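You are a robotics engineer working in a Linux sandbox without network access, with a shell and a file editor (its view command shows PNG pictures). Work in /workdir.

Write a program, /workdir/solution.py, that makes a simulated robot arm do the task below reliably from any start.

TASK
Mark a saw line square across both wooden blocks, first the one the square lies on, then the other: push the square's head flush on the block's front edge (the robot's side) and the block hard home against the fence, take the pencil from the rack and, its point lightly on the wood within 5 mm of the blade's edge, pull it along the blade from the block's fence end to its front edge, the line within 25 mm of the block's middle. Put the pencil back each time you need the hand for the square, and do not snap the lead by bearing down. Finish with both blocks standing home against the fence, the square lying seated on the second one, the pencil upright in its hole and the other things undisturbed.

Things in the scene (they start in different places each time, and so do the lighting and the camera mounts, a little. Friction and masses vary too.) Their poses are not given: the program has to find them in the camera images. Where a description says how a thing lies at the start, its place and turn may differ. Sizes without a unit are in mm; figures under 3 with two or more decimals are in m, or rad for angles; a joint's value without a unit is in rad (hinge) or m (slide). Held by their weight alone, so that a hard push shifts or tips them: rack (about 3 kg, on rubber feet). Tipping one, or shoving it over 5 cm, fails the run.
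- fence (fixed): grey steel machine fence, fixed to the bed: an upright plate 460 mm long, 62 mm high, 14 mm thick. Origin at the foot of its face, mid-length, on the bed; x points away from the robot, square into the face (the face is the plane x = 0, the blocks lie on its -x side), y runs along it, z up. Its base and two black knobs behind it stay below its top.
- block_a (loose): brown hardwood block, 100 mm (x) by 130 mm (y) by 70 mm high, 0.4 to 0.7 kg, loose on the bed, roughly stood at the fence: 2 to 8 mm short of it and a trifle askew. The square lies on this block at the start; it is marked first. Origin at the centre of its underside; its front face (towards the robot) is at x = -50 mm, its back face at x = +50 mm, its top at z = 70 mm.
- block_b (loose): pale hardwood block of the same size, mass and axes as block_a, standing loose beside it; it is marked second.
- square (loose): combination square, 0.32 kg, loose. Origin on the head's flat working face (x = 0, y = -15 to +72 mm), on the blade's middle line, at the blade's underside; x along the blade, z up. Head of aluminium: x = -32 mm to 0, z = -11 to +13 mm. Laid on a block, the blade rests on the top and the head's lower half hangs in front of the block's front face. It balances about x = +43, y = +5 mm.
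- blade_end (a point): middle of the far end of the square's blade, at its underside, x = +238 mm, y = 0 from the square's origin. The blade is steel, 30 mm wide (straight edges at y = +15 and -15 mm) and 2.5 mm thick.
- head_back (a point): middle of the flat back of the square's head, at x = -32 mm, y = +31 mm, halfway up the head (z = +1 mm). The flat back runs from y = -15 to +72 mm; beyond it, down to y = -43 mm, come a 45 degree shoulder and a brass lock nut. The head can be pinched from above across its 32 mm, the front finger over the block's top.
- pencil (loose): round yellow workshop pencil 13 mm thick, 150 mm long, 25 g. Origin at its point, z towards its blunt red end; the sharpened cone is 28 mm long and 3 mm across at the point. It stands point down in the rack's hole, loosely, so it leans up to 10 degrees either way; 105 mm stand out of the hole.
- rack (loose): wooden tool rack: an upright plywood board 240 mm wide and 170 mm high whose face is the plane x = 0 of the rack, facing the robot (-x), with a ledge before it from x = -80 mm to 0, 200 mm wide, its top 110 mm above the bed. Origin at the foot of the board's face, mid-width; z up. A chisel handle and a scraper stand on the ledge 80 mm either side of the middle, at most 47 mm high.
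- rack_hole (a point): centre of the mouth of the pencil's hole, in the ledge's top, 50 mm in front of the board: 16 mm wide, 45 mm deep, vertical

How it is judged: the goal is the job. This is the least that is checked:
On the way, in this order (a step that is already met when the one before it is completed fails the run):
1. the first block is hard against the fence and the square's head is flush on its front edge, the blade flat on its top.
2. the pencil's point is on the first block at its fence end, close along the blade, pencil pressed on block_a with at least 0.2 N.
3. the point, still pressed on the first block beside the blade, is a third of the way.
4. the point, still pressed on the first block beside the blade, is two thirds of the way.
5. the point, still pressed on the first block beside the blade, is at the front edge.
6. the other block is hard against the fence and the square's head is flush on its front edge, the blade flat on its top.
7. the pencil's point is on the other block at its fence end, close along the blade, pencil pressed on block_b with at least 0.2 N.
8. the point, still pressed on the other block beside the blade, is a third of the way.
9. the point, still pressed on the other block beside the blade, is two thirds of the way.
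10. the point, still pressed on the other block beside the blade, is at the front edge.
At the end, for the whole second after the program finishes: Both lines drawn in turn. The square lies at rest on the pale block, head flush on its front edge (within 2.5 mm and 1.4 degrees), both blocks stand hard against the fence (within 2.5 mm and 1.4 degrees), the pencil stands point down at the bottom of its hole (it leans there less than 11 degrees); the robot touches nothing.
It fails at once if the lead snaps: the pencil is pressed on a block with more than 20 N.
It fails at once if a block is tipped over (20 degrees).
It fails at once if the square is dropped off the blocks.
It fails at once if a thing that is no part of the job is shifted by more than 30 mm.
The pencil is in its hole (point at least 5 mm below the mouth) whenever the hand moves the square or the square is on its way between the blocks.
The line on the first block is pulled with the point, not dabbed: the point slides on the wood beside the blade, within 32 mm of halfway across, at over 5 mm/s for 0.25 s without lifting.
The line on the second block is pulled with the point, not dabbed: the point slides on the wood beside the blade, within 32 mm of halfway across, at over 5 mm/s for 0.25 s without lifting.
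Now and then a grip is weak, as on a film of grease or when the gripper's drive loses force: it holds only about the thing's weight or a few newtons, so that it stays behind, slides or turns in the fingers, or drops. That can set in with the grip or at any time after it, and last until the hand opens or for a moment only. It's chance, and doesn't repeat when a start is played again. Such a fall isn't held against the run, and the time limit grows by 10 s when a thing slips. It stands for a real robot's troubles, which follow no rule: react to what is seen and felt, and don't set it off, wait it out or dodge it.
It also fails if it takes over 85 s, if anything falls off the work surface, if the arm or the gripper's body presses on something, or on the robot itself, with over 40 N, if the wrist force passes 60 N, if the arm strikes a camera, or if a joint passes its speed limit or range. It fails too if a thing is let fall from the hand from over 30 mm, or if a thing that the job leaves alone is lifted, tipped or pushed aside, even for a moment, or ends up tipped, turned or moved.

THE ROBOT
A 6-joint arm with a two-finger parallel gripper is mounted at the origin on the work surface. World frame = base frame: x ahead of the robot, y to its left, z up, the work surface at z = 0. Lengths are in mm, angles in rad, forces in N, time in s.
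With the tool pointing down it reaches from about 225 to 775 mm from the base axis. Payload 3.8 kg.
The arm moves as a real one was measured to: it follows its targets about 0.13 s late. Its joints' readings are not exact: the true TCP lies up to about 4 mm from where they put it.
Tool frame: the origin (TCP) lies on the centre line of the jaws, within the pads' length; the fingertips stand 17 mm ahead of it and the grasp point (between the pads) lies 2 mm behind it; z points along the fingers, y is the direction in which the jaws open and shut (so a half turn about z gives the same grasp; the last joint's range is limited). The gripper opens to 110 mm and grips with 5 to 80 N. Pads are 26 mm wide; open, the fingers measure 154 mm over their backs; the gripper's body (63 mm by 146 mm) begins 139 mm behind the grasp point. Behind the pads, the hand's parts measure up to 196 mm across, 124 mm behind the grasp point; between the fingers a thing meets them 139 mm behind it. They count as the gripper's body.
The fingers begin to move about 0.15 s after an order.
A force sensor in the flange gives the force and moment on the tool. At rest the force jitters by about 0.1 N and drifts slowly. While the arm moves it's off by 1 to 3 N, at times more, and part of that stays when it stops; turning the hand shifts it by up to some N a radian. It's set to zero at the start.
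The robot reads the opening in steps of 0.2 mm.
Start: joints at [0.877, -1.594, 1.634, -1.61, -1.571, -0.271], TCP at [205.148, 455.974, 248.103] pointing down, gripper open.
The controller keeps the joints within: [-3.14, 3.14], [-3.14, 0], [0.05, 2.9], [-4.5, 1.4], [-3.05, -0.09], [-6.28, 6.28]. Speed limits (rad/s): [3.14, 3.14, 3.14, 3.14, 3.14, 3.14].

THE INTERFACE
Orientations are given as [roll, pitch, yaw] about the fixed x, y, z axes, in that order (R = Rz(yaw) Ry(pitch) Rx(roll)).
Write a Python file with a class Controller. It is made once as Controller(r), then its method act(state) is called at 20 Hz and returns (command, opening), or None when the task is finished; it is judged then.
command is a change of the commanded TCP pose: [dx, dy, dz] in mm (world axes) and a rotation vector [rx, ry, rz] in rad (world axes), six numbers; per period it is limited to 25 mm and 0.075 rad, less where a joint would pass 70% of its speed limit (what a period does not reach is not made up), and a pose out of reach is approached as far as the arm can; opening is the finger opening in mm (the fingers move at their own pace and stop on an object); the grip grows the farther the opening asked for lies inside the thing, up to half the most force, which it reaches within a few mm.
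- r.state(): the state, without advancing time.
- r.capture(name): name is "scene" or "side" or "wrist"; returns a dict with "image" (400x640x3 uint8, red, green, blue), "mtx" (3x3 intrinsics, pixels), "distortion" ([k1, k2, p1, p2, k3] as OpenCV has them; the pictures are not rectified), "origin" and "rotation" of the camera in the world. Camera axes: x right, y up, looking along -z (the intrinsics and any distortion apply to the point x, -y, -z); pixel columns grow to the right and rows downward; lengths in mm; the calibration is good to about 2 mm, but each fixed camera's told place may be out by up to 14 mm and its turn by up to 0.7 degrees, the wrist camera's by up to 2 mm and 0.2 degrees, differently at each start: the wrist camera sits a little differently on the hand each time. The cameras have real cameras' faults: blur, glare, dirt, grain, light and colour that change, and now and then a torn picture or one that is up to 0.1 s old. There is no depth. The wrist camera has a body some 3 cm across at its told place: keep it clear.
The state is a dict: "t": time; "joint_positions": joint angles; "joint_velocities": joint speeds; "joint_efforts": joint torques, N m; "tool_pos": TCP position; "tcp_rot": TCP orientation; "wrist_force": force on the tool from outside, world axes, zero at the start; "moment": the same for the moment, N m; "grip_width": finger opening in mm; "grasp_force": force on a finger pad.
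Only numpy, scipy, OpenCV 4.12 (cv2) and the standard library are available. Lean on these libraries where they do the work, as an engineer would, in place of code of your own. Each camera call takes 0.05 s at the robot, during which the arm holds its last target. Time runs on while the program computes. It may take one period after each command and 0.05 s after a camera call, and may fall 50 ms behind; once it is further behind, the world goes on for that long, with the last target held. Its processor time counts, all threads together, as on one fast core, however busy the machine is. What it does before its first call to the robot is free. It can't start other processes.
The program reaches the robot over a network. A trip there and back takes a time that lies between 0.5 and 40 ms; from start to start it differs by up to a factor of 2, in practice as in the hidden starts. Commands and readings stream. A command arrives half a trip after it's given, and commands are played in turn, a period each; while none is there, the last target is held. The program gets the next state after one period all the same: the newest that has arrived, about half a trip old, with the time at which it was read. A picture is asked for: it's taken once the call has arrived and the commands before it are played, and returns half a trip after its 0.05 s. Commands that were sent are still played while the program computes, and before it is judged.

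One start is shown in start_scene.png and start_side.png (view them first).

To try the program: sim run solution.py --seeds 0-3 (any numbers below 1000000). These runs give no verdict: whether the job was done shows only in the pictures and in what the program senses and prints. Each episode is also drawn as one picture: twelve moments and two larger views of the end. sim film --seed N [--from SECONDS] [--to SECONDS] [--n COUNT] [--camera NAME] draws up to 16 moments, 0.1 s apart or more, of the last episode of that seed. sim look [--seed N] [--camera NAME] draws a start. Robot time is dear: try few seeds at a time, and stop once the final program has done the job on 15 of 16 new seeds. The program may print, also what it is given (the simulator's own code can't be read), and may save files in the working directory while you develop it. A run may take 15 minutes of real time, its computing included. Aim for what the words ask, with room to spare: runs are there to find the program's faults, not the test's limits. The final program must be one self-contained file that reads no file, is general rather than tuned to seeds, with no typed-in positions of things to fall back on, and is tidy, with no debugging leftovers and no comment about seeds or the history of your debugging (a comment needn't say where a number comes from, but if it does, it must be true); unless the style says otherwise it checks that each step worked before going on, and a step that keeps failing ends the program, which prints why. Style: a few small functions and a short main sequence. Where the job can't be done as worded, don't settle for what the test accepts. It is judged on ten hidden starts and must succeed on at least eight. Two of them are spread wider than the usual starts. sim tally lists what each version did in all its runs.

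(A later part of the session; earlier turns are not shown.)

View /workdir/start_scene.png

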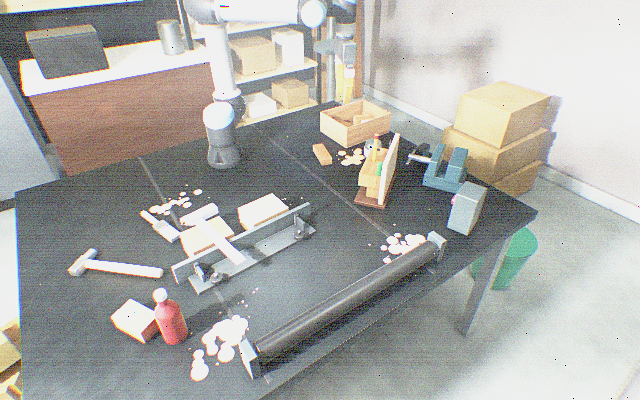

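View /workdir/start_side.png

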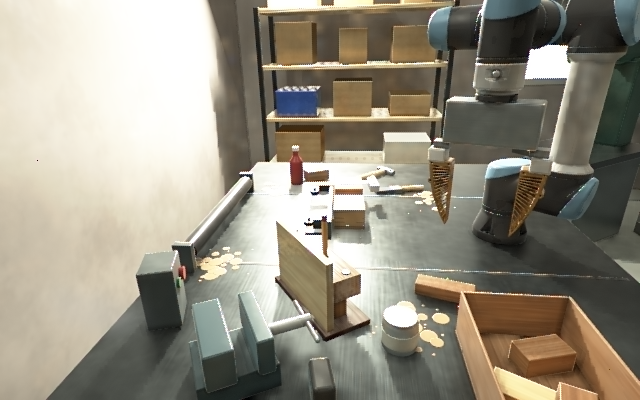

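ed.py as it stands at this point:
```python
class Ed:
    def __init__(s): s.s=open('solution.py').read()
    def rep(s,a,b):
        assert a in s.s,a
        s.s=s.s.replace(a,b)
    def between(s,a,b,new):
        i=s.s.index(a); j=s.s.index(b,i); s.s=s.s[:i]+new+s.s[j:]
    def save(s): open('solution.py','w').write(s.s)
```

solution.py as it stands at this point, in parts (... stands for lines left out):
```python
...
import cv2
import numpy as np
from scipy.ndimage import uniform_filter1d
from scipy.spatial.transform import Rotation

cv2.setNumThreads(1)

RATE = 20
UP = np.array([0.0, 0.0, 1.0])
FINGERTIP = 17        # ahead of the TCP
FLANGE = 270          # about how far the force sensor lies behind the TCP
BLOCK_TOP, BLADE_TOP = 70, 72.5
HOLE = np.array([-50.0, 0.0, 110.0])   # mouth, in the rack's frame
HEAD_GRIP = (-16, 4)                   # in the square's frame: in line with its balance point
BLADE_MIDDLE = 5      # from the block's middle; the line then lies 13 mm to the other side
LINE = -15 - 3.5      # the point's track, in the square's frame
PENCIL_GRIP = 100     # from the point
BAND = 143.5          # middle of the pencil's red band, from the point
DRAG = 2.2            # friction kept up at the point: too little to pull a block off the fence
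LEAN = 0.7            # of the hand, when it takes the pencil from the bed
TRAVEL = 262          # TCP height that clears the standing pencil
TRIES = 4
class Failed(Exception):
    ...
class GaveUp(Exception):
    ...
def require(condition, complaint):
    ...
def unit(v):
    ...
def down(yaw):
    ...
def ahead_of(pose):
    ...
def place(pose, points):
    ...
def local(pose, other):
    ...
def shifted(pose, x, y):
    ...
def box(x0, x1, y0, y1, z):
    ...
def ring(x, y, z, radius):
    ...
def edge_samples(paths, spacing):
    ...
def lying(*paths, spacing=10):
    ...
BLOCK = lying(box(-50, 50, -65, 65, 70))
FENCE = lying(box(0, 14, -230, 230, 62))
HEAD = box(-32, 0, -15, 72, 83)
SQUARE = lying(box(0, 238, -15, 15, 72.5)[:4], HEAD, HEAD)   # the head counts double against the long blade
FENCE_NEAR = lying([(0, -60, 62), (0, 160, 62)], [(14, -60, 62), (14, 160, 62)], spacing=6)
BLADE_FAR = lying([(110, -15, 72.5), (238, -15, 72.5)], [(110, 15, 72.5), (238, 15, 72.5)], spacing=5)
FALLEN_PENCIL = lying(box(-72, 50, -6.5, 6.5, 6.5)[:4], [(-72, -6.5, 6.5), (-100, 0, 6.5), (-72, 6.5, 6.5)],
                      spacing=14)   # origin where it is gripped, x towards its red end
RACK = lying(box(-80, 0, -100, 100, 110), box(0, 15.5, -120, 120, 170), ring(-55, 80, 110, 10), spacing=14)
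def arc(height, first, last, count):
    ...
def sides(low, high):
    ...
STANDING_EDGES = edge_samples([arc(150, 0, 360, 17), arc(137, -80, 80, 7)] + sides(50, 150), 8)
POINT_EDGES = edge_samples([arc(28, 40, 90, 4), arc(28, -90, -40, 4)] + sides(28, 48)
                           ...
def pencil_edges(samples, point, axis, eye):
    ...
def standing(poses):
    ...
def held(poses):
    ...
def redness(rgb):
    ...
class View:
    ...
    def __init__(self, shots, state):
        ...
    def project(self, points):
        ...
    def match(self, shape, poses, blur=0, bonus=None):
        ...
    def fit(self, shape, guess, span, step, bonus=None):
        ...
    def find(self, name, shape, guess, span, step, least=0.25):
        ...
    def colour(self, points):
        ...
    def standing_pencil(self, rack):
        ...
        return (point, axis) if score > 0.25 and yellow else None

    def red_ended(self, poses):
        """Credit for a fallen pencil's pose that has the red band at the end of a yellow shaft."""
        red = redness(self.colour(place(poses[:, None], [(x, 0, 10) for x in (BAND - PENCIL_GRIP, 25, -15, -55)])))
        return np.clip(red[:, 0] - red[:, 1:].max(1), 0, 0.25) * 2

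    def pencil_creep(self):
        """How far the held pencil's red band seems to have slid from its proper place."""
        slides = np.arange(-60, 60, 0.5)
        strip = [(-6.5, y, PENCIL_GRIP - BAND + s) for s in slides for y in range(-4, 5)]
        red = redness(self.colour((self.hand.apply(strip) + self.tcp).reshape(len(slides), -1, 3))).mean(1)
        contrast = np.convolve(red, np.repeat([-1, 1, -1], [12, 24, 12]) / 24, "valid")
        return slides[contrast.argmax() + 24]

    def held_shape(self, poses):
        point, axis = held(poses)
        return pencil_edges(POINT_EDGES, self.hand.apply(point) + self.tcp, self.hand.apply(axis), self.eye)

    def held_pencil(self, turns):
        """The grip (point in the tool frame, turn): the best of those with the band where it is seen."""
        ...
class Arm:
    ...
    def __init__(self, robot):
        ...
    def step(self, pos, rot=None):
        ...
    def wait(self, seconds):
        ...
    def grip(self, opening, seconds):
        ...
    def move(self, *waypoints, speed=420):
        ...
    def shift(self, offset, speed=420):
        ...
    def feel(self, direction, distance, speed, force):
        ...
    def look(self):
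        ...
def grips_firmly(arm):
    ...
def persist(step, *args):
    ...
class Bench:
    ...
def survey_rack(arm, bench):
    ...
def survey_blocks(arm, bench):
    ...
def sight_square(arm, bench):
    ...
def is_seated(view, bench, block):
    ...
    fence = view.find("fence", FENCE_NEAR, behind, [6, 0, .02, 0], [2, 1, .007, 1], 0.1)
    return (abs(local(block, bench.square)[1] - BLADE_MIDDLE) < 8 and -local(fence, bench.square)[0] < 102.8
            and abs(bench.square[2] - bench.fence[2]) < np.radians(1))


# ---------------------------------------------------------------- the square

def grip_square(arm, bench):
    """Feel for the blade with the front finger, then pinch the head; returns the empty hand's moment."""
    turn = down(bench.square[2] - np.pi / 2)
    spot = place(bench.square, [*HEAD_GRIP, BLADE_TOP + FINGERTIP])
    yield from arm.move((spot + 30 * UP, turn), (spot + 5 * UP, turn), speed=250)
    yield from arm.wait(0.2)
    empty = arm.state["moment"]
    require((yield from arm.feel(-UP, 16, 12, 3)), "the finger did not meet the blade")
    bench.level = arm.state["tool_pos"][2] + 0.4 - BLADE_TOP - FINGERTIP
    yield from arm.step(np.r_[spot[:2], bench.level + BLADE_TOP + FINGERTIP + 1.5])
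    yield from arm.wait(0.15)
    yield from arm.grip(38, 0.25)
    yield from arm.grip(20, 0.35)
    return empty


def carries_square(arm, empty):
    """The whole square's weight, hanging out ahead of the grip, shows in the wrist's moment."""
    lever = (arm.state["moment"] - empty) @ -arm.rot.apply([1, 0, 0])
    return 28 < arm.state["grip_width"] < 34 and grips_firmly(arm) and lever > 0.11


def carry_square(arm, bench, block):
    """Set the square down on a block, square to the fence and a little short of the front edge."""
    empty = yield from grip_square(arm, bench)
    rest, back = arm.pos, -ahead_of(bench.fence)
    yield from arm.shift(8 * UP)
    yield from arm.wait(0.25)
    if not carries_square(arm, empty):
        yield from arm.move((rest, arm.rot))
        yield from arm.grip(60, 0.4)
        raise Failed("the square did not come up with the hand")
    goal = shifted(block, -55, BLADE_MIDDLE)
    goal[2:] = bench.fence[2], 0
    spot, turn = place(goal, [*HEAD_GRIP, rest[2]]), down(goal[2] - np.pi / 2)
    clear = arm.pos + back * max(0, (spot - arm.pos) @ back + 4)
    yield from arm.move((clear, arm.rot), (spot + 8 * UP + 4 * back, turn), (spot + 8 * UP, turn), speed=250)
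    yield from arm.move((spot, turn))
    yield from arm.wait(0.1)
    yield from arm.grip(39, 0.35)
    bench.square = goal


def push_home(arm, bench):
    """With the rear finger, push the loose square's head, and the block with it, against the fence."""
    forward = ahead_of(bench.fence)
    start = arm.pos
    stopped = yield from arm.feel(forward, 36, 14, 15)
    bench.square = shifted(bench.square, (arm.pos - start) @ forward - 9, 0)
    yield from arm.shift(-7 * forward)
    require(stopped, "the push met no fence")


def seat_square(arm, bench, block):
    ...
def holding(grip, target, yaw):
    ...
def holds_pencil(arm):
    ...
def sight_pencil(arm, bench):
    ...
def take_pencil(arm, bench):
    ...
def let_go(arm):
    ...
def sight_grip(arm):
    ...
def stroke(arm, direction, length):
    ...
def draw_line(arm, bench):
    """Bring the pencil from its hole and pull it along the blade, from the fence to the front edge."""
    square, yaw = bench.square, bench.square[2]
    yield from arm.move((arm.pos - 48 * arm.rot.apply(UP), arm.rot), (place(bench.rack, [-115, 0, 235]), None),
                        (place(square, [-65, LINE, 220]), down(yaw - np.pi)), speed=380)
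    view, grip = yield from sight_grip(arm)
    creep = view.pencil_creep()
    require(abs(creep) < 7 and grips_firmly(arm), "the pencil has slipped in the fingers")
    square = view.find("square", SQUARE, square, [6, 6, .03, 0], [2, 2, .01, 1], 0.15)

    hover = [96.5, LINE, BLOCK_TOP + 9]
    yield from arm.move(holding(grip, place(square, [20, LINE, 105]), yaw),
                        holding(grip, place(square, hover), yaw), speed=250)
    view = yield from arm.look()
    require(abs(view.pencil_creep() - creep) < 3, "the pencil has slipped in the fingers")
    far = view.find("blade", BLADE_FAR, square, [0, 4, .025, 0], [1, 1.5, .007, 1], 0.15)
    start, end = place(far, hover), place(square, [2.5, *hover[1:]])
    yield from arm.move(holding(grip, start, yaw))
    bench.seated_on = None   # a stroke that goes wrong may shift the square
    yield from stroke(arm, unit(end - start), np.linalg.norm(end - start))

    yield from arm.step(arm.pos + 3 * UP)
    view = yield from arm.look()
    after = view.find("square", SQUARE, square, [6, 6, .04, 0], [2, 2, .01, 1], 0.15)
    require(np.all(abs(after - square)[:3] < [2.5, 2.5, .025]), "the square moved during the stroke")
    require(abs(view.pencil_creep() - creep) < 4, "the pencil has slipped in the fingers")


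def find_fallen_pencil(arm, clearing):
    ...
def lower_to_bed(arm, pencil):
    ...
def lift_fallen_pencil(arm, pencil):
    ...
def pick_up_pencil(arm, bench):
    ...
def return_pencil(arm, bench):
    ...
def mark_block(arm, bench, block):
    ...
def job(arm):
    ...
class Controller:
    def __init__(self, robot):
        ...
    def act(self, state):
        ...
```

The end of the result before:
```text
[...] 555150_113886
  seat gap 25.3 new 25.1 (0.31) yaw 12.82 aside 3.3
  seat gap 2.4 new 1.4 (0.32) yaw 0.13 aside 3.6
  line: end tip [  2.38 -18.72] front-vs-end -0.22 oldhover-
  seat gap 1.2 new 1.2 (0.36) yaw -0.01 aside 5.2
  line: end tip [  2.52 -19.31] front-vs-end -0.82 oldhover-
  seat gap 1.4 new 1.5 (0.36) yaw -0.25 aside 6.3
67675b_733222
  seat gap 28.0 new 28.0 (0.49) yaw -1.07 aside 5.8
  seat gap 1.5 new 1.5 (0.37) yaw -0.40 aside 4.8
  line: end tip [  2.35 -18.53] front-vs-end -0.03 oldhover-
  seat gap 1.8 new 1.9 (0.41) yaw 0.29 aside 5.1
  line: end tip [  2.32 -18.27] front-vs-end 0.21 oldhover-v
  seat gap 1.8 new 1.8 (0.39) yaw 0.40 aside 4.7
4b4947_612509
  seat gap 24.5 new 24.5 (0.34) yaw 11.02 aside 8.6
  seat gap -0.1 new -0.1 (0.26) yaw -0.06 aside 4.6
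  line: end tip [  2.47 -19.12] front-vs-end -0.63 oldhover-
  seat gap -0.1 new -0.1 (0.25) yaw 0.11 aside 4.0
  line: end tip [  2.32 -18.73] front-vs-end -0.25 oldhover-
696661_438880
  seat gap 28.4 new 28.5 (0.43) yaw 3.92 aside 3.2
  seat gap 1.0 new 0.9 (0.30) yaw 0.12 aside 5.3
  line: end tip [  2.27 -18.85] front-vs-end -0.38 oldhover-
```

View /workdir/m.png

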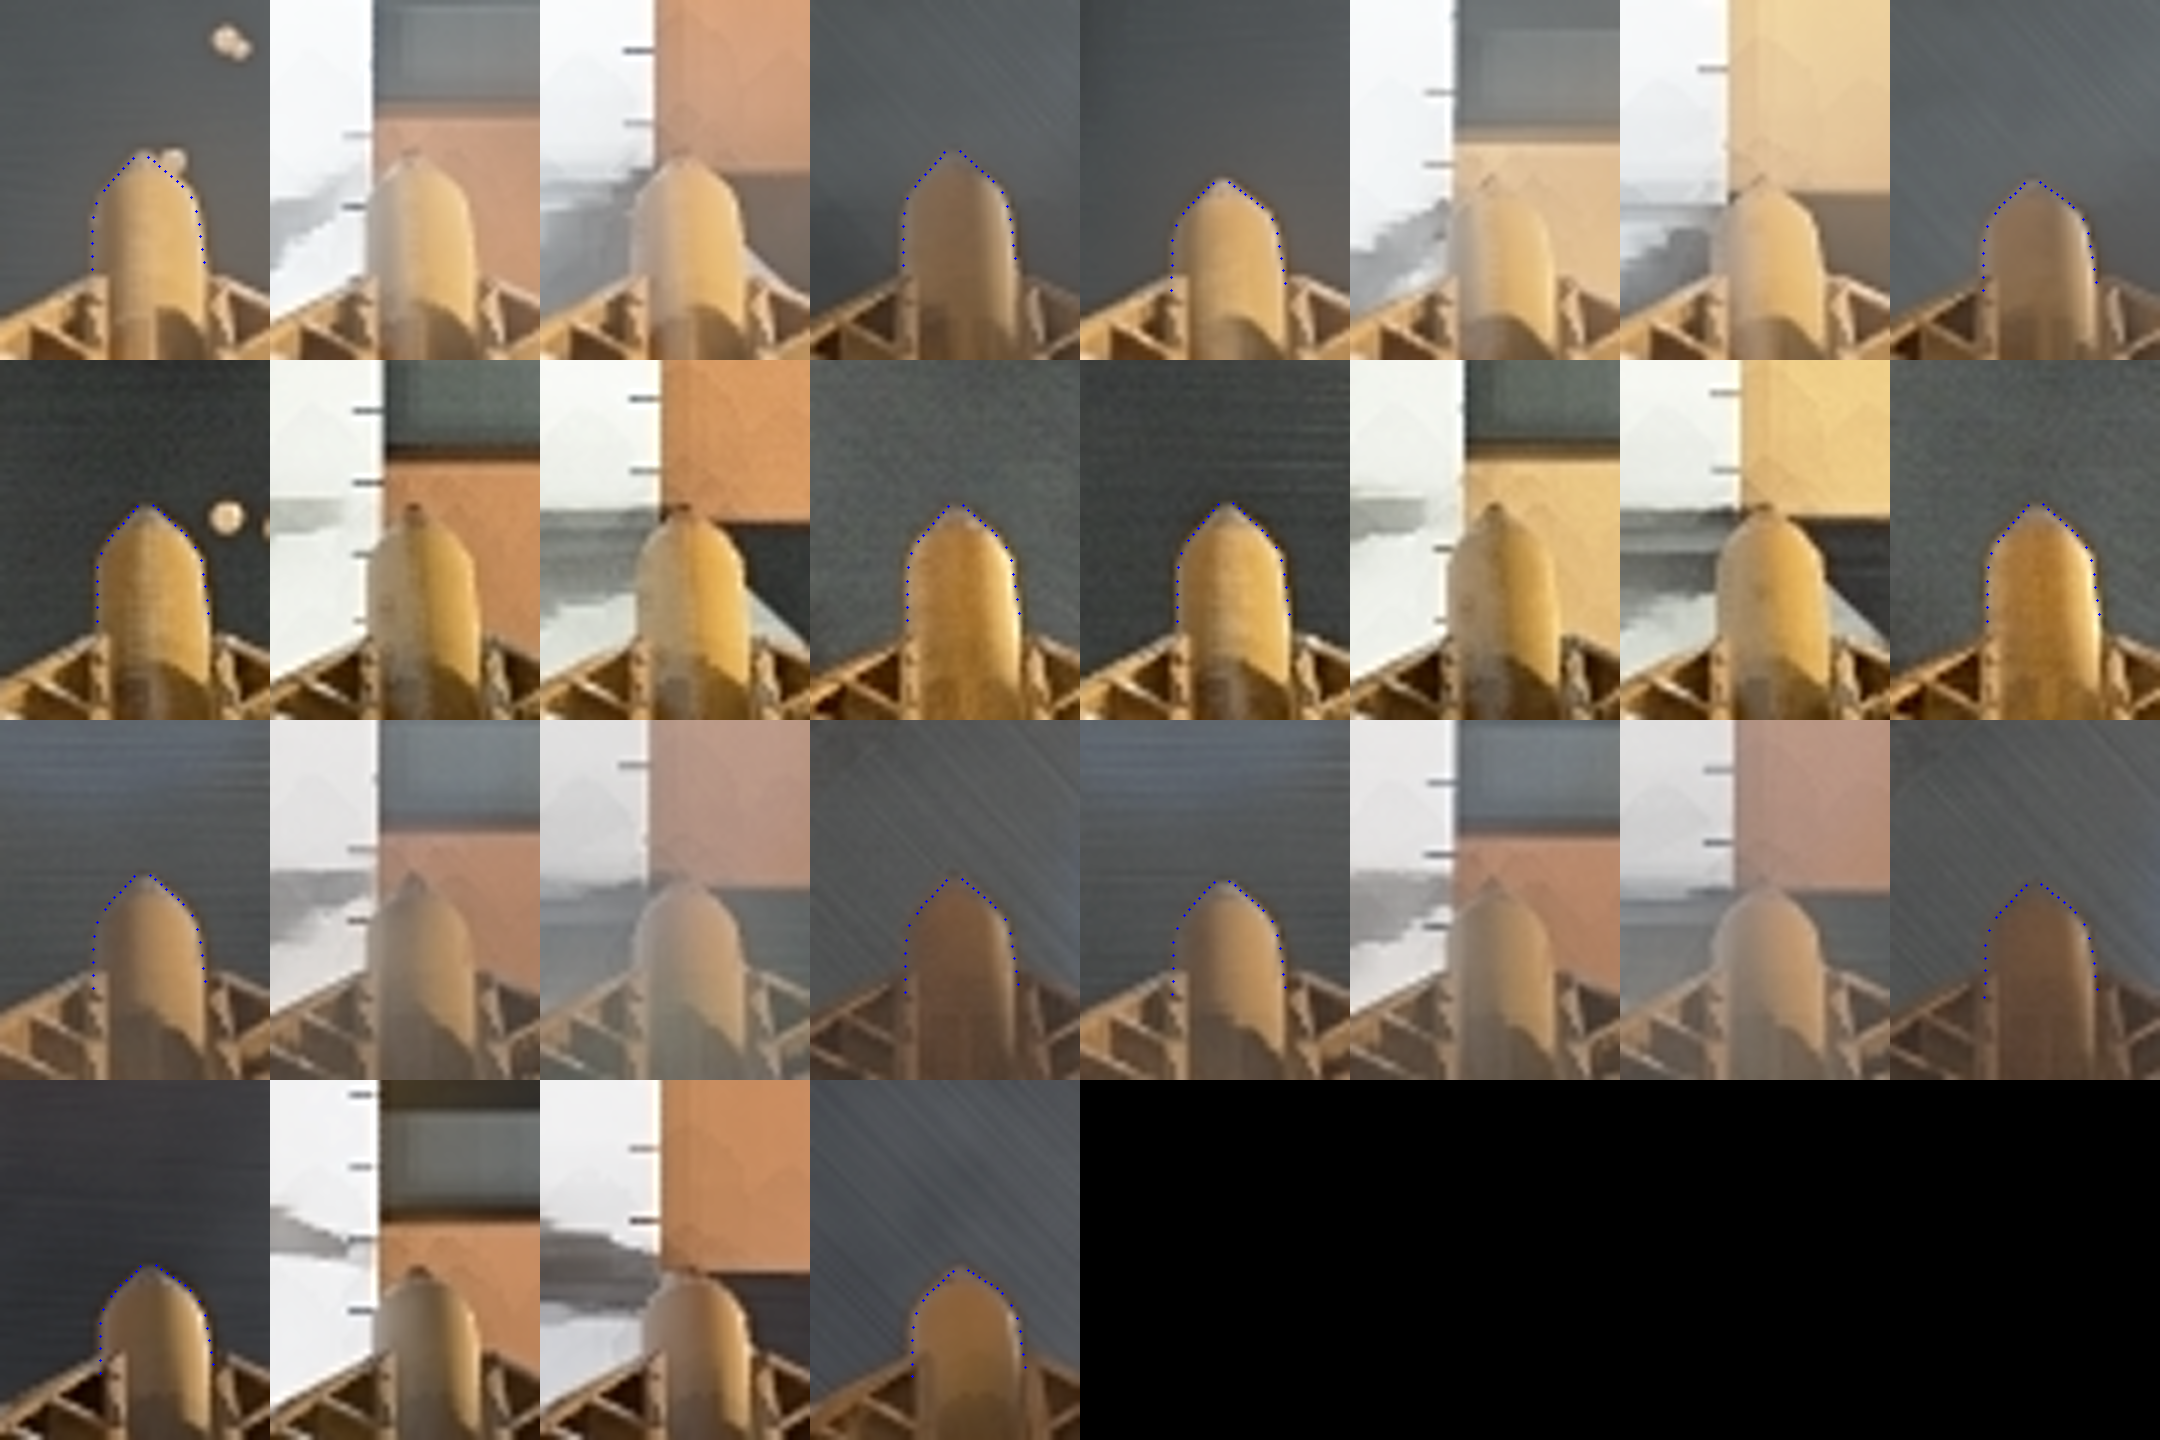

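```bash
cd /workdir; cat > sq.py <<'E'
import pickle,glob,sys,numpy as np
np.set_printoptions(precision=2,suppress=True)
for k in sys.argv[1:]:
    T=pickle.load(open(f'd/r_{k}.pkl','rb'))['ticks']; 
    for i in range(1,len(T)):
        if T[i-1][0][-2:]==['carry_square','wait'] and T[i][0][-1]=='move' and 'grip_square' in T[i-14][0]:
            j=i
            while T[j][0][-2:]!=['grip_square','feel'] : j-=1
            while T[j][0][-1]=='feel': j-=1
            s=T[i][2]; print(k,'%.1f'%s['t'],[round(T[n][2]['grip_width'],1) for n in (i-11,i-9,i-6,i-3,i)],s['grasp_force'],s['moment']-T[j+1][2]['moment'],T[j+1][2]['moment'],s['wrist_force']-T[j+1][2]['wrist_force'],'%.1f'%T[i-12][1][2])
E
python3 sq.py 555150_113886 67675b_733222 4b4947_612509 696661_438880 787670_293178 5e676e_777992 68665f_959378 555553_260432 5d5853_762186 5b5953_23979 5c5b54_609694 57534f_108903 636259_314299; python3 rep.py 696661_438880 ticks 38.3 40.5 | cut -c1-150; python3 - <<'E'
from solution import *
import pickle
I=[]
for v in pickle.load(open('d/r_4b4947_612509.pkl','rb'))['views']:
    if v['state']['grip_width']<15:
        w=View(v['shots'],v['state']); print(v['who'],v['state']['t'],w.pencil_creep(),v['state']['grasp_force'],v['state']['grip_width']); I.append(cv2.resize(w.image[190:340,305:365,::-1],None,fx=4,fy=4))
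cv2.imwrite('m.png',np.hstack(I))
E
```

View /workdir/m.png

```text
555150_113886 8.3 [29.4, 29.4, 29.4, 29.4, 29.4] 40.024279206991196 [-0.05  0.17 -0.01] [ 0.02 -0.   -0.01] [ 0.43 -0.19 -3.92] 89.4
555150_113886 32.9 [29.4, 29.4, 29.4, 29.4, 29.4] 40.0288961827755 [0.   0.19 0.01] [ 0.01  0.   -0.01] [ 0.47  0.71 -3.56] 89.5
67675b_733222 8.3 [29.4, 29.4, 29.4, 29.4, 29.4] 40.028037428855896 [-0.   0.2  0. ] [ 0.03 -0.03 -0.05] [ 0.58  0.06 -3.44] 89.4
67675b_733222 33.6 [29.4, 29.4, 29.4, 29.4, 29.4] 40.02949744462967 [0.02 0.19 0.01] [ 0.01 -0.02 -0.05] [ 0.37 -0.12 -3.57] 89.6
4b4947_612509 8.3 [29.4, 29.4, 29.4, 29.4, 29.4] 40.02995386719704 [-0.03  0.18  0.  ] [0.   0.01 0.  ] [-0.05  0.16 -3.33] 89.3
4b4947_612509 54.5 [29.4, 28.2, 27.4, 27.0, 26.9] 40.02772780833766 [-0.01 -0.05  0.  ] [-0.    0.02  0.  ] [ 0.46  0.83 -2.79] 89.4
4b4947_612509 58.9 [27.7, 27.7, 27.7, 27.7, 27.7] 40.18904892640421 [ 0.01  0.2  -0.02] [0.   0.01 0.01] [ 0.45  0.25 -3.8 ] 88.4
4b4947_612509 63.1 [27.7, 27.7, 27.5, 27.4, 27.2] 39.97345114010386 [-0.02 -0.18  0.01] [ 0.01 -0.   -0.01] [ 0.69 -0.27 -1.87] 88.6
4b4947_612509 67.4 [27.5, 27.5, 27.5, 27.5, 27.5] 40.09443908929825 [-0.    0.19 -0.  ] [ 0.01  0.01 -0.01] [-0.1  -0.41 -3.92] 88.8
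696661_438880 8.4 [29.4, 29.4, 29.4, 29.4, 29.4] 40.03143444657326 [-0.03  0.17  0.01] [ 0.05  0.02 -0.03] [-0.4  -0.3  -3.18] 89.4
696661_438880 40.0 [27.7, 27.7, 27.7, 27.5, 27.5] 40.16707809911168 [-0.    0.15  0.  ] [ 0.05  0.02 -0.03] [ 0.04  0.12 -4.15] 88.5
696661_438880 44.3 [27.5, 27.5, 27.5, 27.5, 27.5] 40.09693130850792 [-0.01  0.18 -0.01] [ 0.04  0.   -0.02] [ 0.05  0.08 -3.58] 88.8
696661_438880 48.6 [27.5, 27.5, 27.5, 27.5, 27.5] 40.09900018572807 [-0.01  0.17 -0.  ] [ 0.05  0.01 -0.03] [ 0.21  0.12 -3.42] 89.0
696661_438880 53.0 [27.7, 27.7, 27.5, 27.4, 27.4] 40.030570908857044 [ 0.03 -0.11  0.01] [ 0.04  0.03 -0.03] [ 1.03 -0.15 -3.23] 88.6
787670_293178 8.2 [29.4, 29.4, 29.4, 29.4, 29.4] 40.029127299785614 [-0.01  0.18  0.02] [0.02 0.06 0.02] [-0.61 -0.29 -3.64] 89.5
787670_293178 31.9 [29.4, 29.4, 29.4, 29.4, 29.4] 40.029336512088776 [-0.04  0.17  0.02] [0.05 0.08 0.02] [-0.8  -0.21 -3.99] 89.6
5e676e_777992 8.3 [29.4, 29.4, 29.4, 29.4, 29.4] 40.028759837150574 [-0.04  0.2   0.01] [ 0.03  0.03 -0.01] [ 0.   -0.76 -4.12] 89.4
5e676e_777992 33.4 [29.4, 29.4, 29.4, 29.4, 29.4] 40.027461647987366 [-0.    0.18  0.  ] [ 0.02  0.03 -0.  ] [ 0.23  0.2  -2.98] 89.4
68665f_959378 8.2 [29.4, 29.4, 29.4, 29.4, 29.4] 40.02556532621384 [-0.02  0.19  0.01] [ 0.01  0.   -0.05] [-0.11  0.18 -3.2 ] 89.4
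68665f_959378 32.2 [29.4, 29.4, 29.4, 29.4, 29.4] 40.024490654468536 [-0.04  0.18  0.  ] [ 0.02  0.02 -0.05] [ 0.23 -0.16 -3.4 ] 89.5
555553_260432 8.3 [29.4, 29.4, 29.4, 29.4, 29.4] 40.02839773893356 [-0.04  0.19  0.  ] [-0.01  0.01  0.01] [-0.91  0.21 -3.36] 89.4
555553_260432 33.9 [29.4, 29.4, 29.4, 29.4, 29.4] 40.03019481897354 [-0.01  0.18 -0.  ] [-0.01  0.02  0.02] [-0.35 -0.21 -3.04] 89.4
5d5853_762186 8.1 [29.4, 29.4, 29.4, 29.4, 29.4] 40.02950504422188 [-0.01  0.16 -0.  ] [0.03 0.01 0.03] [-0.16  0.01 -3.12] 89.4
5d5853_762186 34.1 [29.4, 29.4, 29.4, 29.4, 29.4] 40.027335584163666 [-0.03  0.19 -0.  ] [ 0.05 -0.    0.04] [-0.09  0.07 -2.51] 89.5
5b5953_23979 8.2 [29.4, 29.4, 29.4, 29.4, 29.4] 40.026816576719284 [-0.02  0.21  0.01] [ 0. -0.  0.] [ 0.53 -0.24 -3.6 ] 89.4
5b5953_23979 31.6 [29.4, 29.4, 29.4, 29.4, 29.4] 40.02735525369644 [0.02 0.2  0.01] [-0.    0.01 -0.  ] [ 0.36  0.27 -3.62] 89.5
5c5b54_609694 8.3 [29.4, 29.4, 29.4, 29.4, 29.4] 40.024969428777695 [0.01 0.21 0.01] [ 0.02 -0.02 -0.02] [ 0.55 -0.01 -3.68] 89.4
5c5b54_609694 37.0 [27.7, 27.7, 27.7, 27.5, 27.5] 40.15558385428449 [-0.    0.22  0.02] [ 0.03 -0.03 -0.04] [ 0.28  0.53 -3.97] 88.5
57534f_108903 8.2 [29.4, 29.4, 29.4, 29.4, 29.4] 40.025180876255035 [-0.01  0.18  0.  ] [ 0.02  0.02 -0.  ] [ 0.21 -0.65 -3.47] 89.3
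57534f_108903 33.1 [29.4, 29.4, 29.4, 29.4, 29.4] 40.03291994333267 [-0.02  0.46  0.04] [ 0.01  0.   -0.02] [-0.76  0.91 -3.66] 89.4
636259_314299 8.3 [29.4, 29.4, 29.4, 29.4, 29.4] 40.02960383892059 [-0.03  0.19 -0.01] [-0.01 -0.05  0.  ] [-0.12  0.43 -4.04] 89.4
636259_314299 34.4 [29.4, 29.4, 29.4, 28.6, 26.4] 40.018995890859514 [-0.03 -0.02 -0.02] [-0.   -0.02  0.  ] [ 0.16 -0.27 -2.35] 89.4
636259_314299 38.7 [27.5, 27.5, 27.5, 27.4, 27.4] 40.09736269712448 [0.01 0.18 0.01] [-0.02 -0.03 -0.01] [ 0.24 -0.12 -2.96] 89.0
38.33 ['grip_square', 'feel'] [ 432.2  -219.34   88.77] [ 0.   -0.01  2.34] [-0.14  0.92  0.4 ] [ 0.04  0.01 -0.03] 110.0 0.0
38.38 ['grip_square', 'feel'] [ 432.2  -219.34   88.18] [ 0.   -0.    2.36] [-0.36  1.5   0.11] [ 0.06  0.01 -0.05] 110.0 0.0
38.43 ['grip_square', 'feel'] [ 432.2  -219.34   87.58] [-0.    0.    2.37] [-0.44  1.34  0.38] [ 0.05  0.03 -0.04] 110.0 0.0
38.48 ['grip_square', 'feel'] [ 432.2  -219.34   86.99] [ 0.   -0.    2.36] [-0.35  1.09  0.05] [ 0.06  0.03 -0.03] 110.0 0.0
38.53 ['grip_square', 'feel'] [ 432.2  -219.34   86.4 ] [-0.01  0.    2.36] [-0.13  0.93 -0.3 ] [ 0.04  0.   -0.02] 110.0 0.0
38.58 ['grip_square', 'feel'] [ 432.2  -219.34   85.81] [ 0.   -0.    2.37] [-0.27  0.8   0.14] [ 0.05  0.02 -0.03] 110.0 0.1
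38.63 ['grip_square', 'feel'] [ 432.2  -219.34   85.21] [ 0.04 -0.03  2.41] [-0.13  1.13  1.58] [ 0.07 -0.04 -0.03] 110.0 0.8
38.68 ['grip_square', 'feel'] [ 432.2  -219.34   84.62] [ 0.11 -0.07  2.49] [-0.51  1.4   3.17] [ 0.12 -0.03 -0.02] 110.0 1.5
38.73 ['carry_square', 'grip_square'] [ 432.2  -219.34   88.53] [ 0.18 -0.12 -1.9 ] [-0.56  1.49  4.96] [ 0.19 -0.03 -0.  ] 110.0 2.2
38.78 ['grip_square', 'wait'] [ 432.2  -219.34   88.53] [ 0.25 -0.17 -2.39] [-0.82  1.76  6.52] [ 0.27 -0.   -0.  ] 110.0 3.0
38.83 ['grip_square', 'wait'] [ 432.2  -219.34   88.53] [ 0.21 -0.13 -2.57] [-1.23  1.83  5.54] [ 0.22 -0.06 -0.01] 110.0 3.1
38.88 ['grip_square', 'wait'] [ 432.2  -219.34   88.53] [ 0.15 -0.1  -1.64] [-0.81  1.74  3.  ] [ 0.19  0.02 -0.02] 110.0 1.5
38.93 ['grip', 'wait'] [ 432.2  -219.34   88.53] [ 0.12 -0.08 -0.75] [-0.5   1.61  1.08] [ 0.14  0.05 -0.01] 110.0 0.5
38.98 ['grip', 'wait'] [ 432.2  -219.34   88.53] [ 0.07 -0.05 -0.33] [-0.33  1.22 -0.33] [ 0.09  0.01 -0.03] 110.0 0.1
39.03 ['grip', 'wait'] [ 432.2  -219.34   88.53] [ 0.04 -0.02 -0.15] [ 0.02  1.11 -0.57] [ 0.06 -0.01 -0.03] 110.0 0.0
39.08 ['grip', 'wait'] [ 432.2  -219.34   88.53] [ 0.02 -0.03 -0.06] [ 0.05  0.89 -0.61] [ 0.06 -0.02 -0.02] 110.0 0.0
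39.13 ['grip', 'wait'] [ 432.2  -219.34   88.53] [ 0.02 -0.01 -0.03] [-0.24  0.99 -0.56] [ 0.06 -0.01 -0.02] 108.3 0.0
39.18 ['grip', 'wait'] [ 432.2  -219.34   88.53] [ 0.01 -0.01 -0.01] [-0.1   0.97 -0.61] [ 0.05 -0.01 -0.03] 95.8 0.0
39.23 ['grip', 'wait'] [ 432.2  -219.34   88.53] [-0.    0.   -0.02] [-0.21  1.03 -0.54] [ 0.05 -0.   -0.03] 77.7 0.0
39.28 ['grip', 'wait'] [ 432.2  -219.34   88.53] [-0.    0.   -0.01] [ 0.06  1.08 -0.55] [ 0.06 -0.02 -0.04] 57.8 0.0
39.33 ['grip', 'wait'] [ 432.2  -219.34   88.53] [-0.   -0.   -0.01] [-0.05  0.96 -0.77] [ 0.06 -0.02 -0.03] 45.0 0.0
39.38 ['grip', 'wait'] [ 432.2  -219.34   88.53] [-0.   -0.   -0.01] [-0.17  1.01 -0.45] [ 0.06 -0.01 -0.02] 38.9 0.0
39.43 ['grip', 'wait'] [ 432.2  -219.34   88.53] [0.03 0.01 0.  ] [ 0.02  1.03 -0.77] [ 0.06 -0.06 -0.02] 28.1 40.6
39.48 ['grip', 'wait'] [ 432.2  -219.34   88.53] [0.03 0.   0.01] [ 0.25  1.16 -0.56] [ 0.06 -0.11 -0.02] 27.7 40.0
39.53 ['shift', 'move'] [ 432.2  -219.34   90.13] [ 0.03  0.01 -1.6 ] [ 0.33  0.97 -0.67] [ 0.06 -0.1  -0.01] 27.7 40.0
39.58 ['shift', 'move'] [ 432.2  -219.34   91.73] [ 0.02  0.   -3.2 ] [ 0.31  1.1  -0.74] [ 0.05 -0.11 -0.03] 27.7 40.0
39.63 ['shift', 'move'] [ 432.2  -219.34   93.33] [-0.03  0.05 -4.71] [ 0.54  1.12 -2.59] [ 0.06 -0.23 -0.03] 27.7 40.0
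39.68 ['shift', 'move'] [ 432.2  -219.34   94.93] [-0.09  0.13 -5.73] [ 0.51  1.15 -2.97] [ 0.05 -0.11 -0.04] 27.7 40.0
39.73 ['shift', 'move'] [ 432.2  -219.34   96.53] [-0.17  0.16 -6.25] [ 0.37  0.79 -3.38] [ 0.03  0.1  -0.03] 27.7 40.1
39.78 ['carry_square', 'wait'] [ 432.2  -219.34   96.53] [-0.24  0.18 -4.93] [ 0.06  0.68 -3.62] [ 0.02  0.23 -0.02] 27.5 40.2
39.83 ['carry_square', 'wait'] [ 432.2  -219.34   96.53] [-0.24  0.16 -3.43] [ 0.    1.17 -3.67] [ 0.04  0.16 -0.03] 27.5 40.2
39.88 ['carry_square', 'wait'] [ 432.2  -219.34   96.53] [-0.2   0.13 -1.97] [ 0.34  1.15 -3.61] [ 0.03  0.18 -0.03] 27.5 40.2
39.93 ['carry_square', 'wait'] [ 432.2  -219.34   96.53] [-0.16  0.09 -1.04] [-0.09  1.05 -3.  ] [ 0.02  0.17 -0.04] 27.5 40.2
39.98 ['carry_square', 'wait'] [ 432.2  -219.34   96.53] [-0.17  0.1  -0.6 ] [-0.07  1.2  -3.5 ] [ 0.04  0.18 -0.05] 27.5 40.2
40.03 ['carry_square', 'move'] [ 432.2  -219.34   94.93] [-0.19  0.13  1.19] [ 0.07  1.25 -3.78] [ 0.04  0.17 -0.03] 27.5 40.2
40.08 ['carry_square', 'move'] [ 432.2  -219.34   93.33] [-0.18  0.12  2.88] [ 0.16  1.29 -3.57] [ 0.04  0.18 -0.03] 27.5 40.2
40.13 ['carry_square', 'move'] [ 432.2  -219.34   91.73] [-0.18  0.12  4.39] [-0.05  1.24 -3.15] [ 0.04  0.18 -0.04] 27.5 40.2
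40.18 ['carry_square', 'move'] [ 432.2  -219.34   90.13] [-0.14  0.09  5.35] [ 0.26  0.98 -2.95] [ 0.03  0.18 -0.02] 27.5 40.2
40.23 ['carry_square', 'move'] [ 432.2  -219.34   88.53] [-0.16  0.1   5.8 ] [-0.2   1.15 -3.34] [ 0.04  0.19 -0.03] 27.5 40.2
40.28 ['grip', 'wait'] [ 432.2  -219.34   88.53] [-0.18  0.12  4.38] [-0.45  1.25 -3.69] [ 0.04  0.2  -0.04] 27.5 40.2
40.33 ['grip', 'wait'] [ 432.2  -219.34   88.53] [-0.2   0.13  2.87] [-0.05  1.05 -3.6 ] [ 0.04  0.19 -0.04] 27.5 40.2
40.38 ['grip', 'wait'] [ 432.2  -219.34   88.53] [-0.24  0.15  1.42] [-0.59  0.86 -2.45] [-0.    0.28 -0.03] 27.7 40.0
40.43 ['grip', 'wait'] [ 432.2  -219.34   88.53] [-0.26  0.15  0.55] [-1.04  0.64 -2.04] [ 0.02  0.31 -0.03] 27.7 40.0
40.48 ['grip', 'wait'] [ 432.2  -219.34   88.53] [-0.23  0.12  0.15] [-1.05  0.81 -1.58] [ 0.03  0.25 -0.03] 29.4 13.3
take_pencil 15.7333 -1.0 39.975747405819675 10.309
sight_grip 17.8083 -0.5 39.98267058638248 10.309
draw_line 19.1333 2.0 39.98275550467952 10.309
draw_line 24.2083 -40.5 39.987471363238 10.309
sight_grip 26.1333 -0.5 39.98746691823726 10.309
take_pencil 35.7833 0.0 39.9922287626805 10.309
sight_grip 37.8583 -1.0 39.99382002729817 10.309
draw_line 39.1833 -1.0 39.99395331643427 10.309
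draw_line 44.0583 0.0 39.99632835993907 10.309
sight_grip 45.9833 -0.5 39.99628110983849 10.309
```

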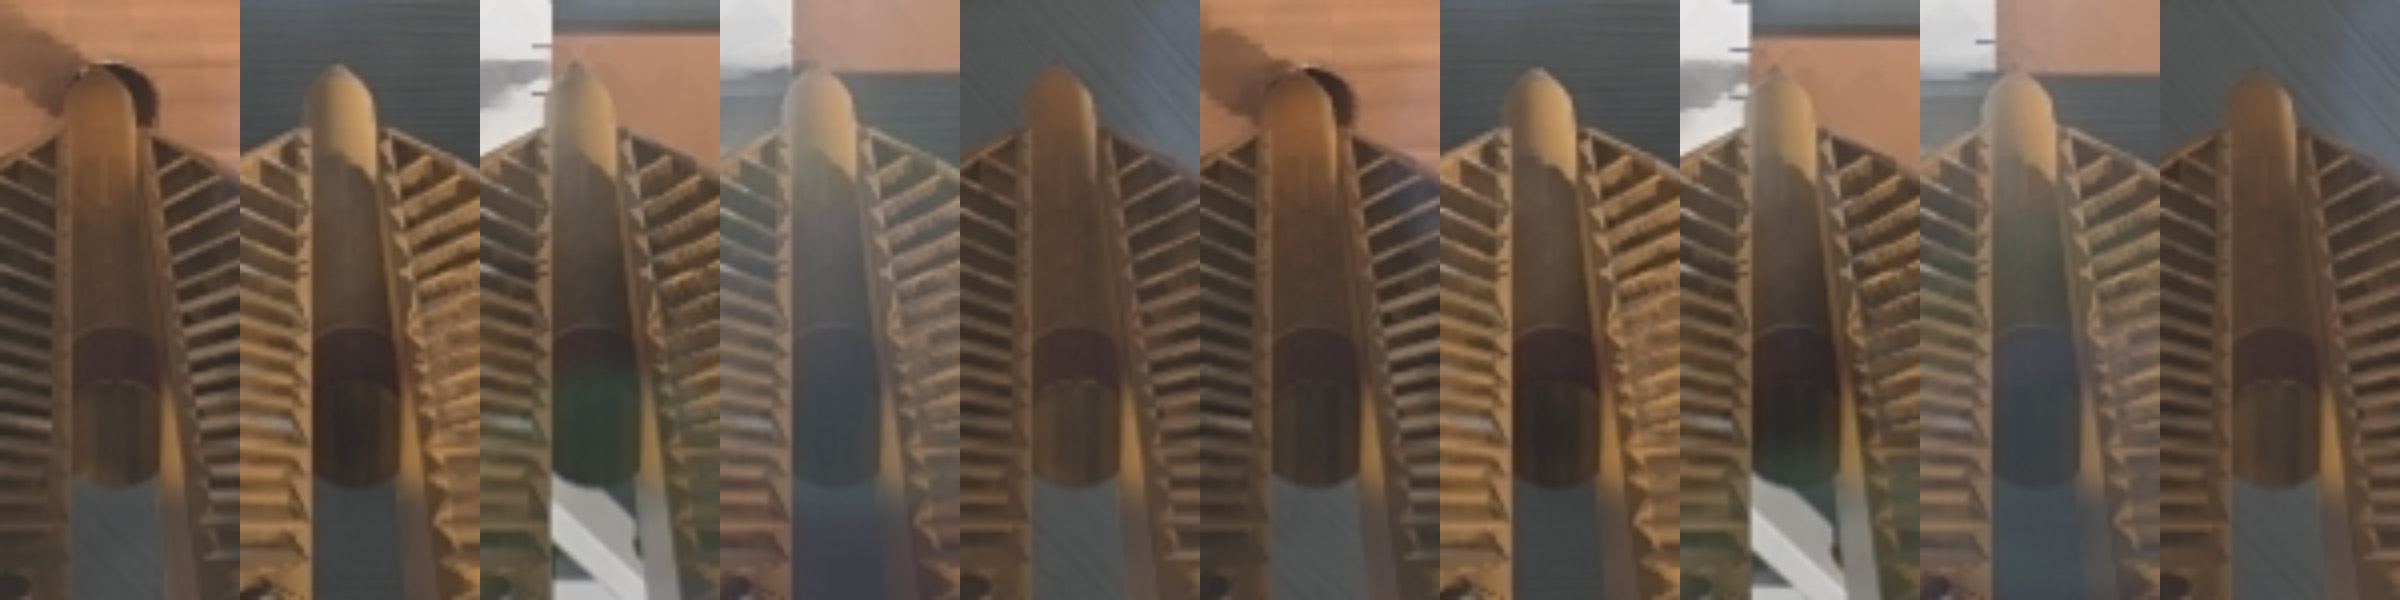

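```bash
cd /workdir; python3 sq.py 72716c_683336 54504f_697881; python3 - <<'E'
from ed import Ed
e=Ed()
e.rep("HEAD_GRIP = (-16, 4)                   # in the square's frame: in line with its balance point","HEAD_GRIP = (-16, 33)                  # in the square's frame: beside the blade, for a deep grip")
e.rep("BLOCK_TOP, BLADE_TOP = 70, 72.5","BLOCK_TOP = 70")
e.rep("-15 - 3.5 ","-15 - 3.1 ")
e.rep("[2.5, *hover[1:]]","[3.5, *hover[1:]]")
e.between("def grip_square(","def carries_square(",'''def grip_square(arm, bench):
    """Feel for the block's top with the front finger, then pinch the head; returns the empty hand's moment."""
    turn = down(bench.square[2] - np.pi / 2)
    spot = place(bench.square, [*HEAD_GRIP, BLOCK_TOP + FINGERTIP])
    yield from arm.move((spot + 30 * UP, turn), (spot + 5 * UP, turn), speed=250)
    yield from arm.wait(0.2)
    free, empty = arm.state["wrist_force"], arm.state["moment"]
    require((yield from arm.feel(-UP, 16, 12, 3)), "the finger did not meet the block")
    touch = arm.state["tool_pos"][2] + (arm.state["wrist_force"] - free)[2] / FINGER_STIFFNESS
    bench.level = touch - BLOCK_TOP - FINGERTIP
    yield from arm.step(np.r_[spot[:2], touch + 1.3])
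    yield from arm.wait(0.15)
    yield from arm.grip(38, 0.25)
    yield from arm.grip(20, 0.35)
    return empty


''')
e.rep("FLANGE = 270 ","FINGER_STIFFNESS = 4  # N/mm, pressed on its tip\nFLANGE = 270 ")
e.rep('''28 < arm.state["grip_width"] < 34''','''25 < arm.state["grip_width"] < 34''')
e.rep("yield from arm.grip(39, 0.35)","yield from arm.grip(41, 0.35)")
e.rep('''    """With the rear finger, push the loose square's head, and the block with it, against the fence."""
    forward = ahead_of(bench.fence)
    start = arm.pos
''','''    """Push the loose square's head with the rear finger, in line with the block's middle, up to the fence."""
    forward = ahead_of(bench.fence)
    raised = arm.pos + 4 * UP
    start = raised - (HEAD_GRIP[1] - 2) * np.cross(UP, forward)
    yield from arm.step(raised)
    yield from arm.wait(0.1)
    yield from arm.move((start, arm.rot), speed=150)
    yield from arm.wait(0.1)
''')
e.rep("@ forward - 9, 0)","@ forward - 10, 0)")
e.between("    def pencil_creep(","    def held_shape(",'''    def pencil_creep(self, expected=0):
        """How far the held pencil's red band has slid; as expected unless it clearly shows elsewhere."""
        slides = np.arange(-60, 60, 0.5)
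        strip = [(-6.5, y, PENCIL_GRIP - BAND + s) for s in slides for y in range(-4, 5)]
        red = redness(self.colour((self.hand.apply(strip) + self.tcp).reshape(len(slides), -1, 3))).mean(1)
        contrast = np.convolve(red, np.repeat([-1, 1, -1], [12, 24, 12]) / 24, "valid")
        self.c = contrast
        return slides[contrast.argmax() + 24] if contrast.max() > 0.04 else expected

''')
e.rep("abs(view.pencil_creep() - creep) < 3","abs(view.pencil_creep(creep) - creep) < 5")
e.rep("abs(view.pencil_creep() - creep) < 4","abs(view.pencil_creep(creep) - creep) < 5")
e.save()
E
python3 - <<'E'
from solution import *
import pickle,glob
A=[]
for f in glob.glob('d/r_*'):
  for v in pickle.load(open(f,'rb'))['views']:
    if v['state']['grasp_force']>30 and 9.5<v['state']['grip_width']<11:
        w=View(v['shots'],v['state']); c=w.pencil_creep(); s=np.arange(-60,60,.5)[24:24+len(w.c)]
        A.append((c,w.c[abs(s)<5].max(),w.c[abs(s)>7].max()))
A=np.array(A); print(len(A),A[:,0].min(),A[:,0].max(),np.sort(A[:,1])[:12].round(3),np.sort(A[:,2])[-8:].round(3))
E
sed -i '/self.c = contrast/d' solution.py
```

```text
72716c_683336 9.1 [29.6, 29.6, 29.6, 29.6, 29.6] 40.01322090625763 [0.03 0.18 0.  ] [ 0.02  0.02 -0.02] [ 0.11 -0.01 -3.87] 87.6
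72716c_683336 16.6 [29.6, 29.6, 29.6, 29.6, 29.6] 40.01532107591629 [0.08 0.17 0.01] [ 0.01  0.02 -0.01] [-0.58  0.13 -3.42] 87.7
72716c_683336 23.6 [29.6, 29.6, 29.6, 29.6, 29.6] 40.016236156225204 [0.08 0.18 0.  ] [ 0.03  0.01 -0.01] [ 0.33  0.57 -3.45] 87.8
72716c_683336 30.7 [29.6, 29.6, 29.6, 29.6, 29.6] 40.01929298043251 [ 0.08  0.17 -0.01] [ 0.02  0.02 -0.  ] [-0.63  0.22 -3.45] 87.9
72716c_683336 58.8 [29.6, 29.6, 29.6, 29.6, 29.6] 40.01852810382843 [ 0.1   0.17 -0.01] [ 0.01  0.01 -0.  ] [-0.3   0.13 -3.17] 87.9
72716c_683336 66.9 [29.6, 29.6, 28.9, 28.7, 28.6] 26.371466629207134 [-0.14 -0.2  -0.02] [ 0.    0.02 -0.01] [ 0.28 -0.69 -2.35] 88.0
72716c_683336 71.5 [28.1, 28.1, 28.1, 28.1, 28.1] 40.07359206676483 [ 0.09  0.17 -0.01] [ 0.01  0.02 -0.  ] [ 0.31  0.52 -3.67] 87.0
72716c_683336 78.5 [28.1, 28.1, 28.1, 28.1, 28.1] 40.07626175880432 [0.08 0.18 0.01] [ 0.01  0.01 -0.01] [ 0.5   0.12 -3.41] 87.1
54504f_697881 8.9 [29.6, 29.6, 29.6, 29.6, 29.6] 40.02819389104843 [0.09 0.2  0.01] [ 0.01  0.01 -0.01] [ 0.5   0.2  -3.13] 87.9
54504f_697881 16.1 [29.6, 29.6, 29.6, 29.6, 29.6] 40.00730708241463 [0.09 0.22 0.  ] [ 0.01  0.   -0.  ] [ 0.63 -0.68 -3.64] 87.5
54504f_697881 23.1 [29.6, 29.6, 29.6, 29.6, 29.6] 40.01728445291519 [0.11 0.18 0.  ] [0.01 0.01 0.  ] [ 0.46  0.21 -3.73] 87.6
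54504f_697881 30.2 [29.6, 29.6, 29.6, 29.6, 29.6] 40.02372443675995 [ 0.1   0.18 -0.  ] [ 0.    0.01 -0.01] [-0.54 -0.07 -2.94] 87.6
135 -3.0 2.0 [0.01  0.021 0.027 0.027 0.03  0.031 0.032 0.033 0.038 0.038 0.039 0.039] [0.038 0.039 0.04  0.041 0.041 0.042 0.045 0.05 ]
```

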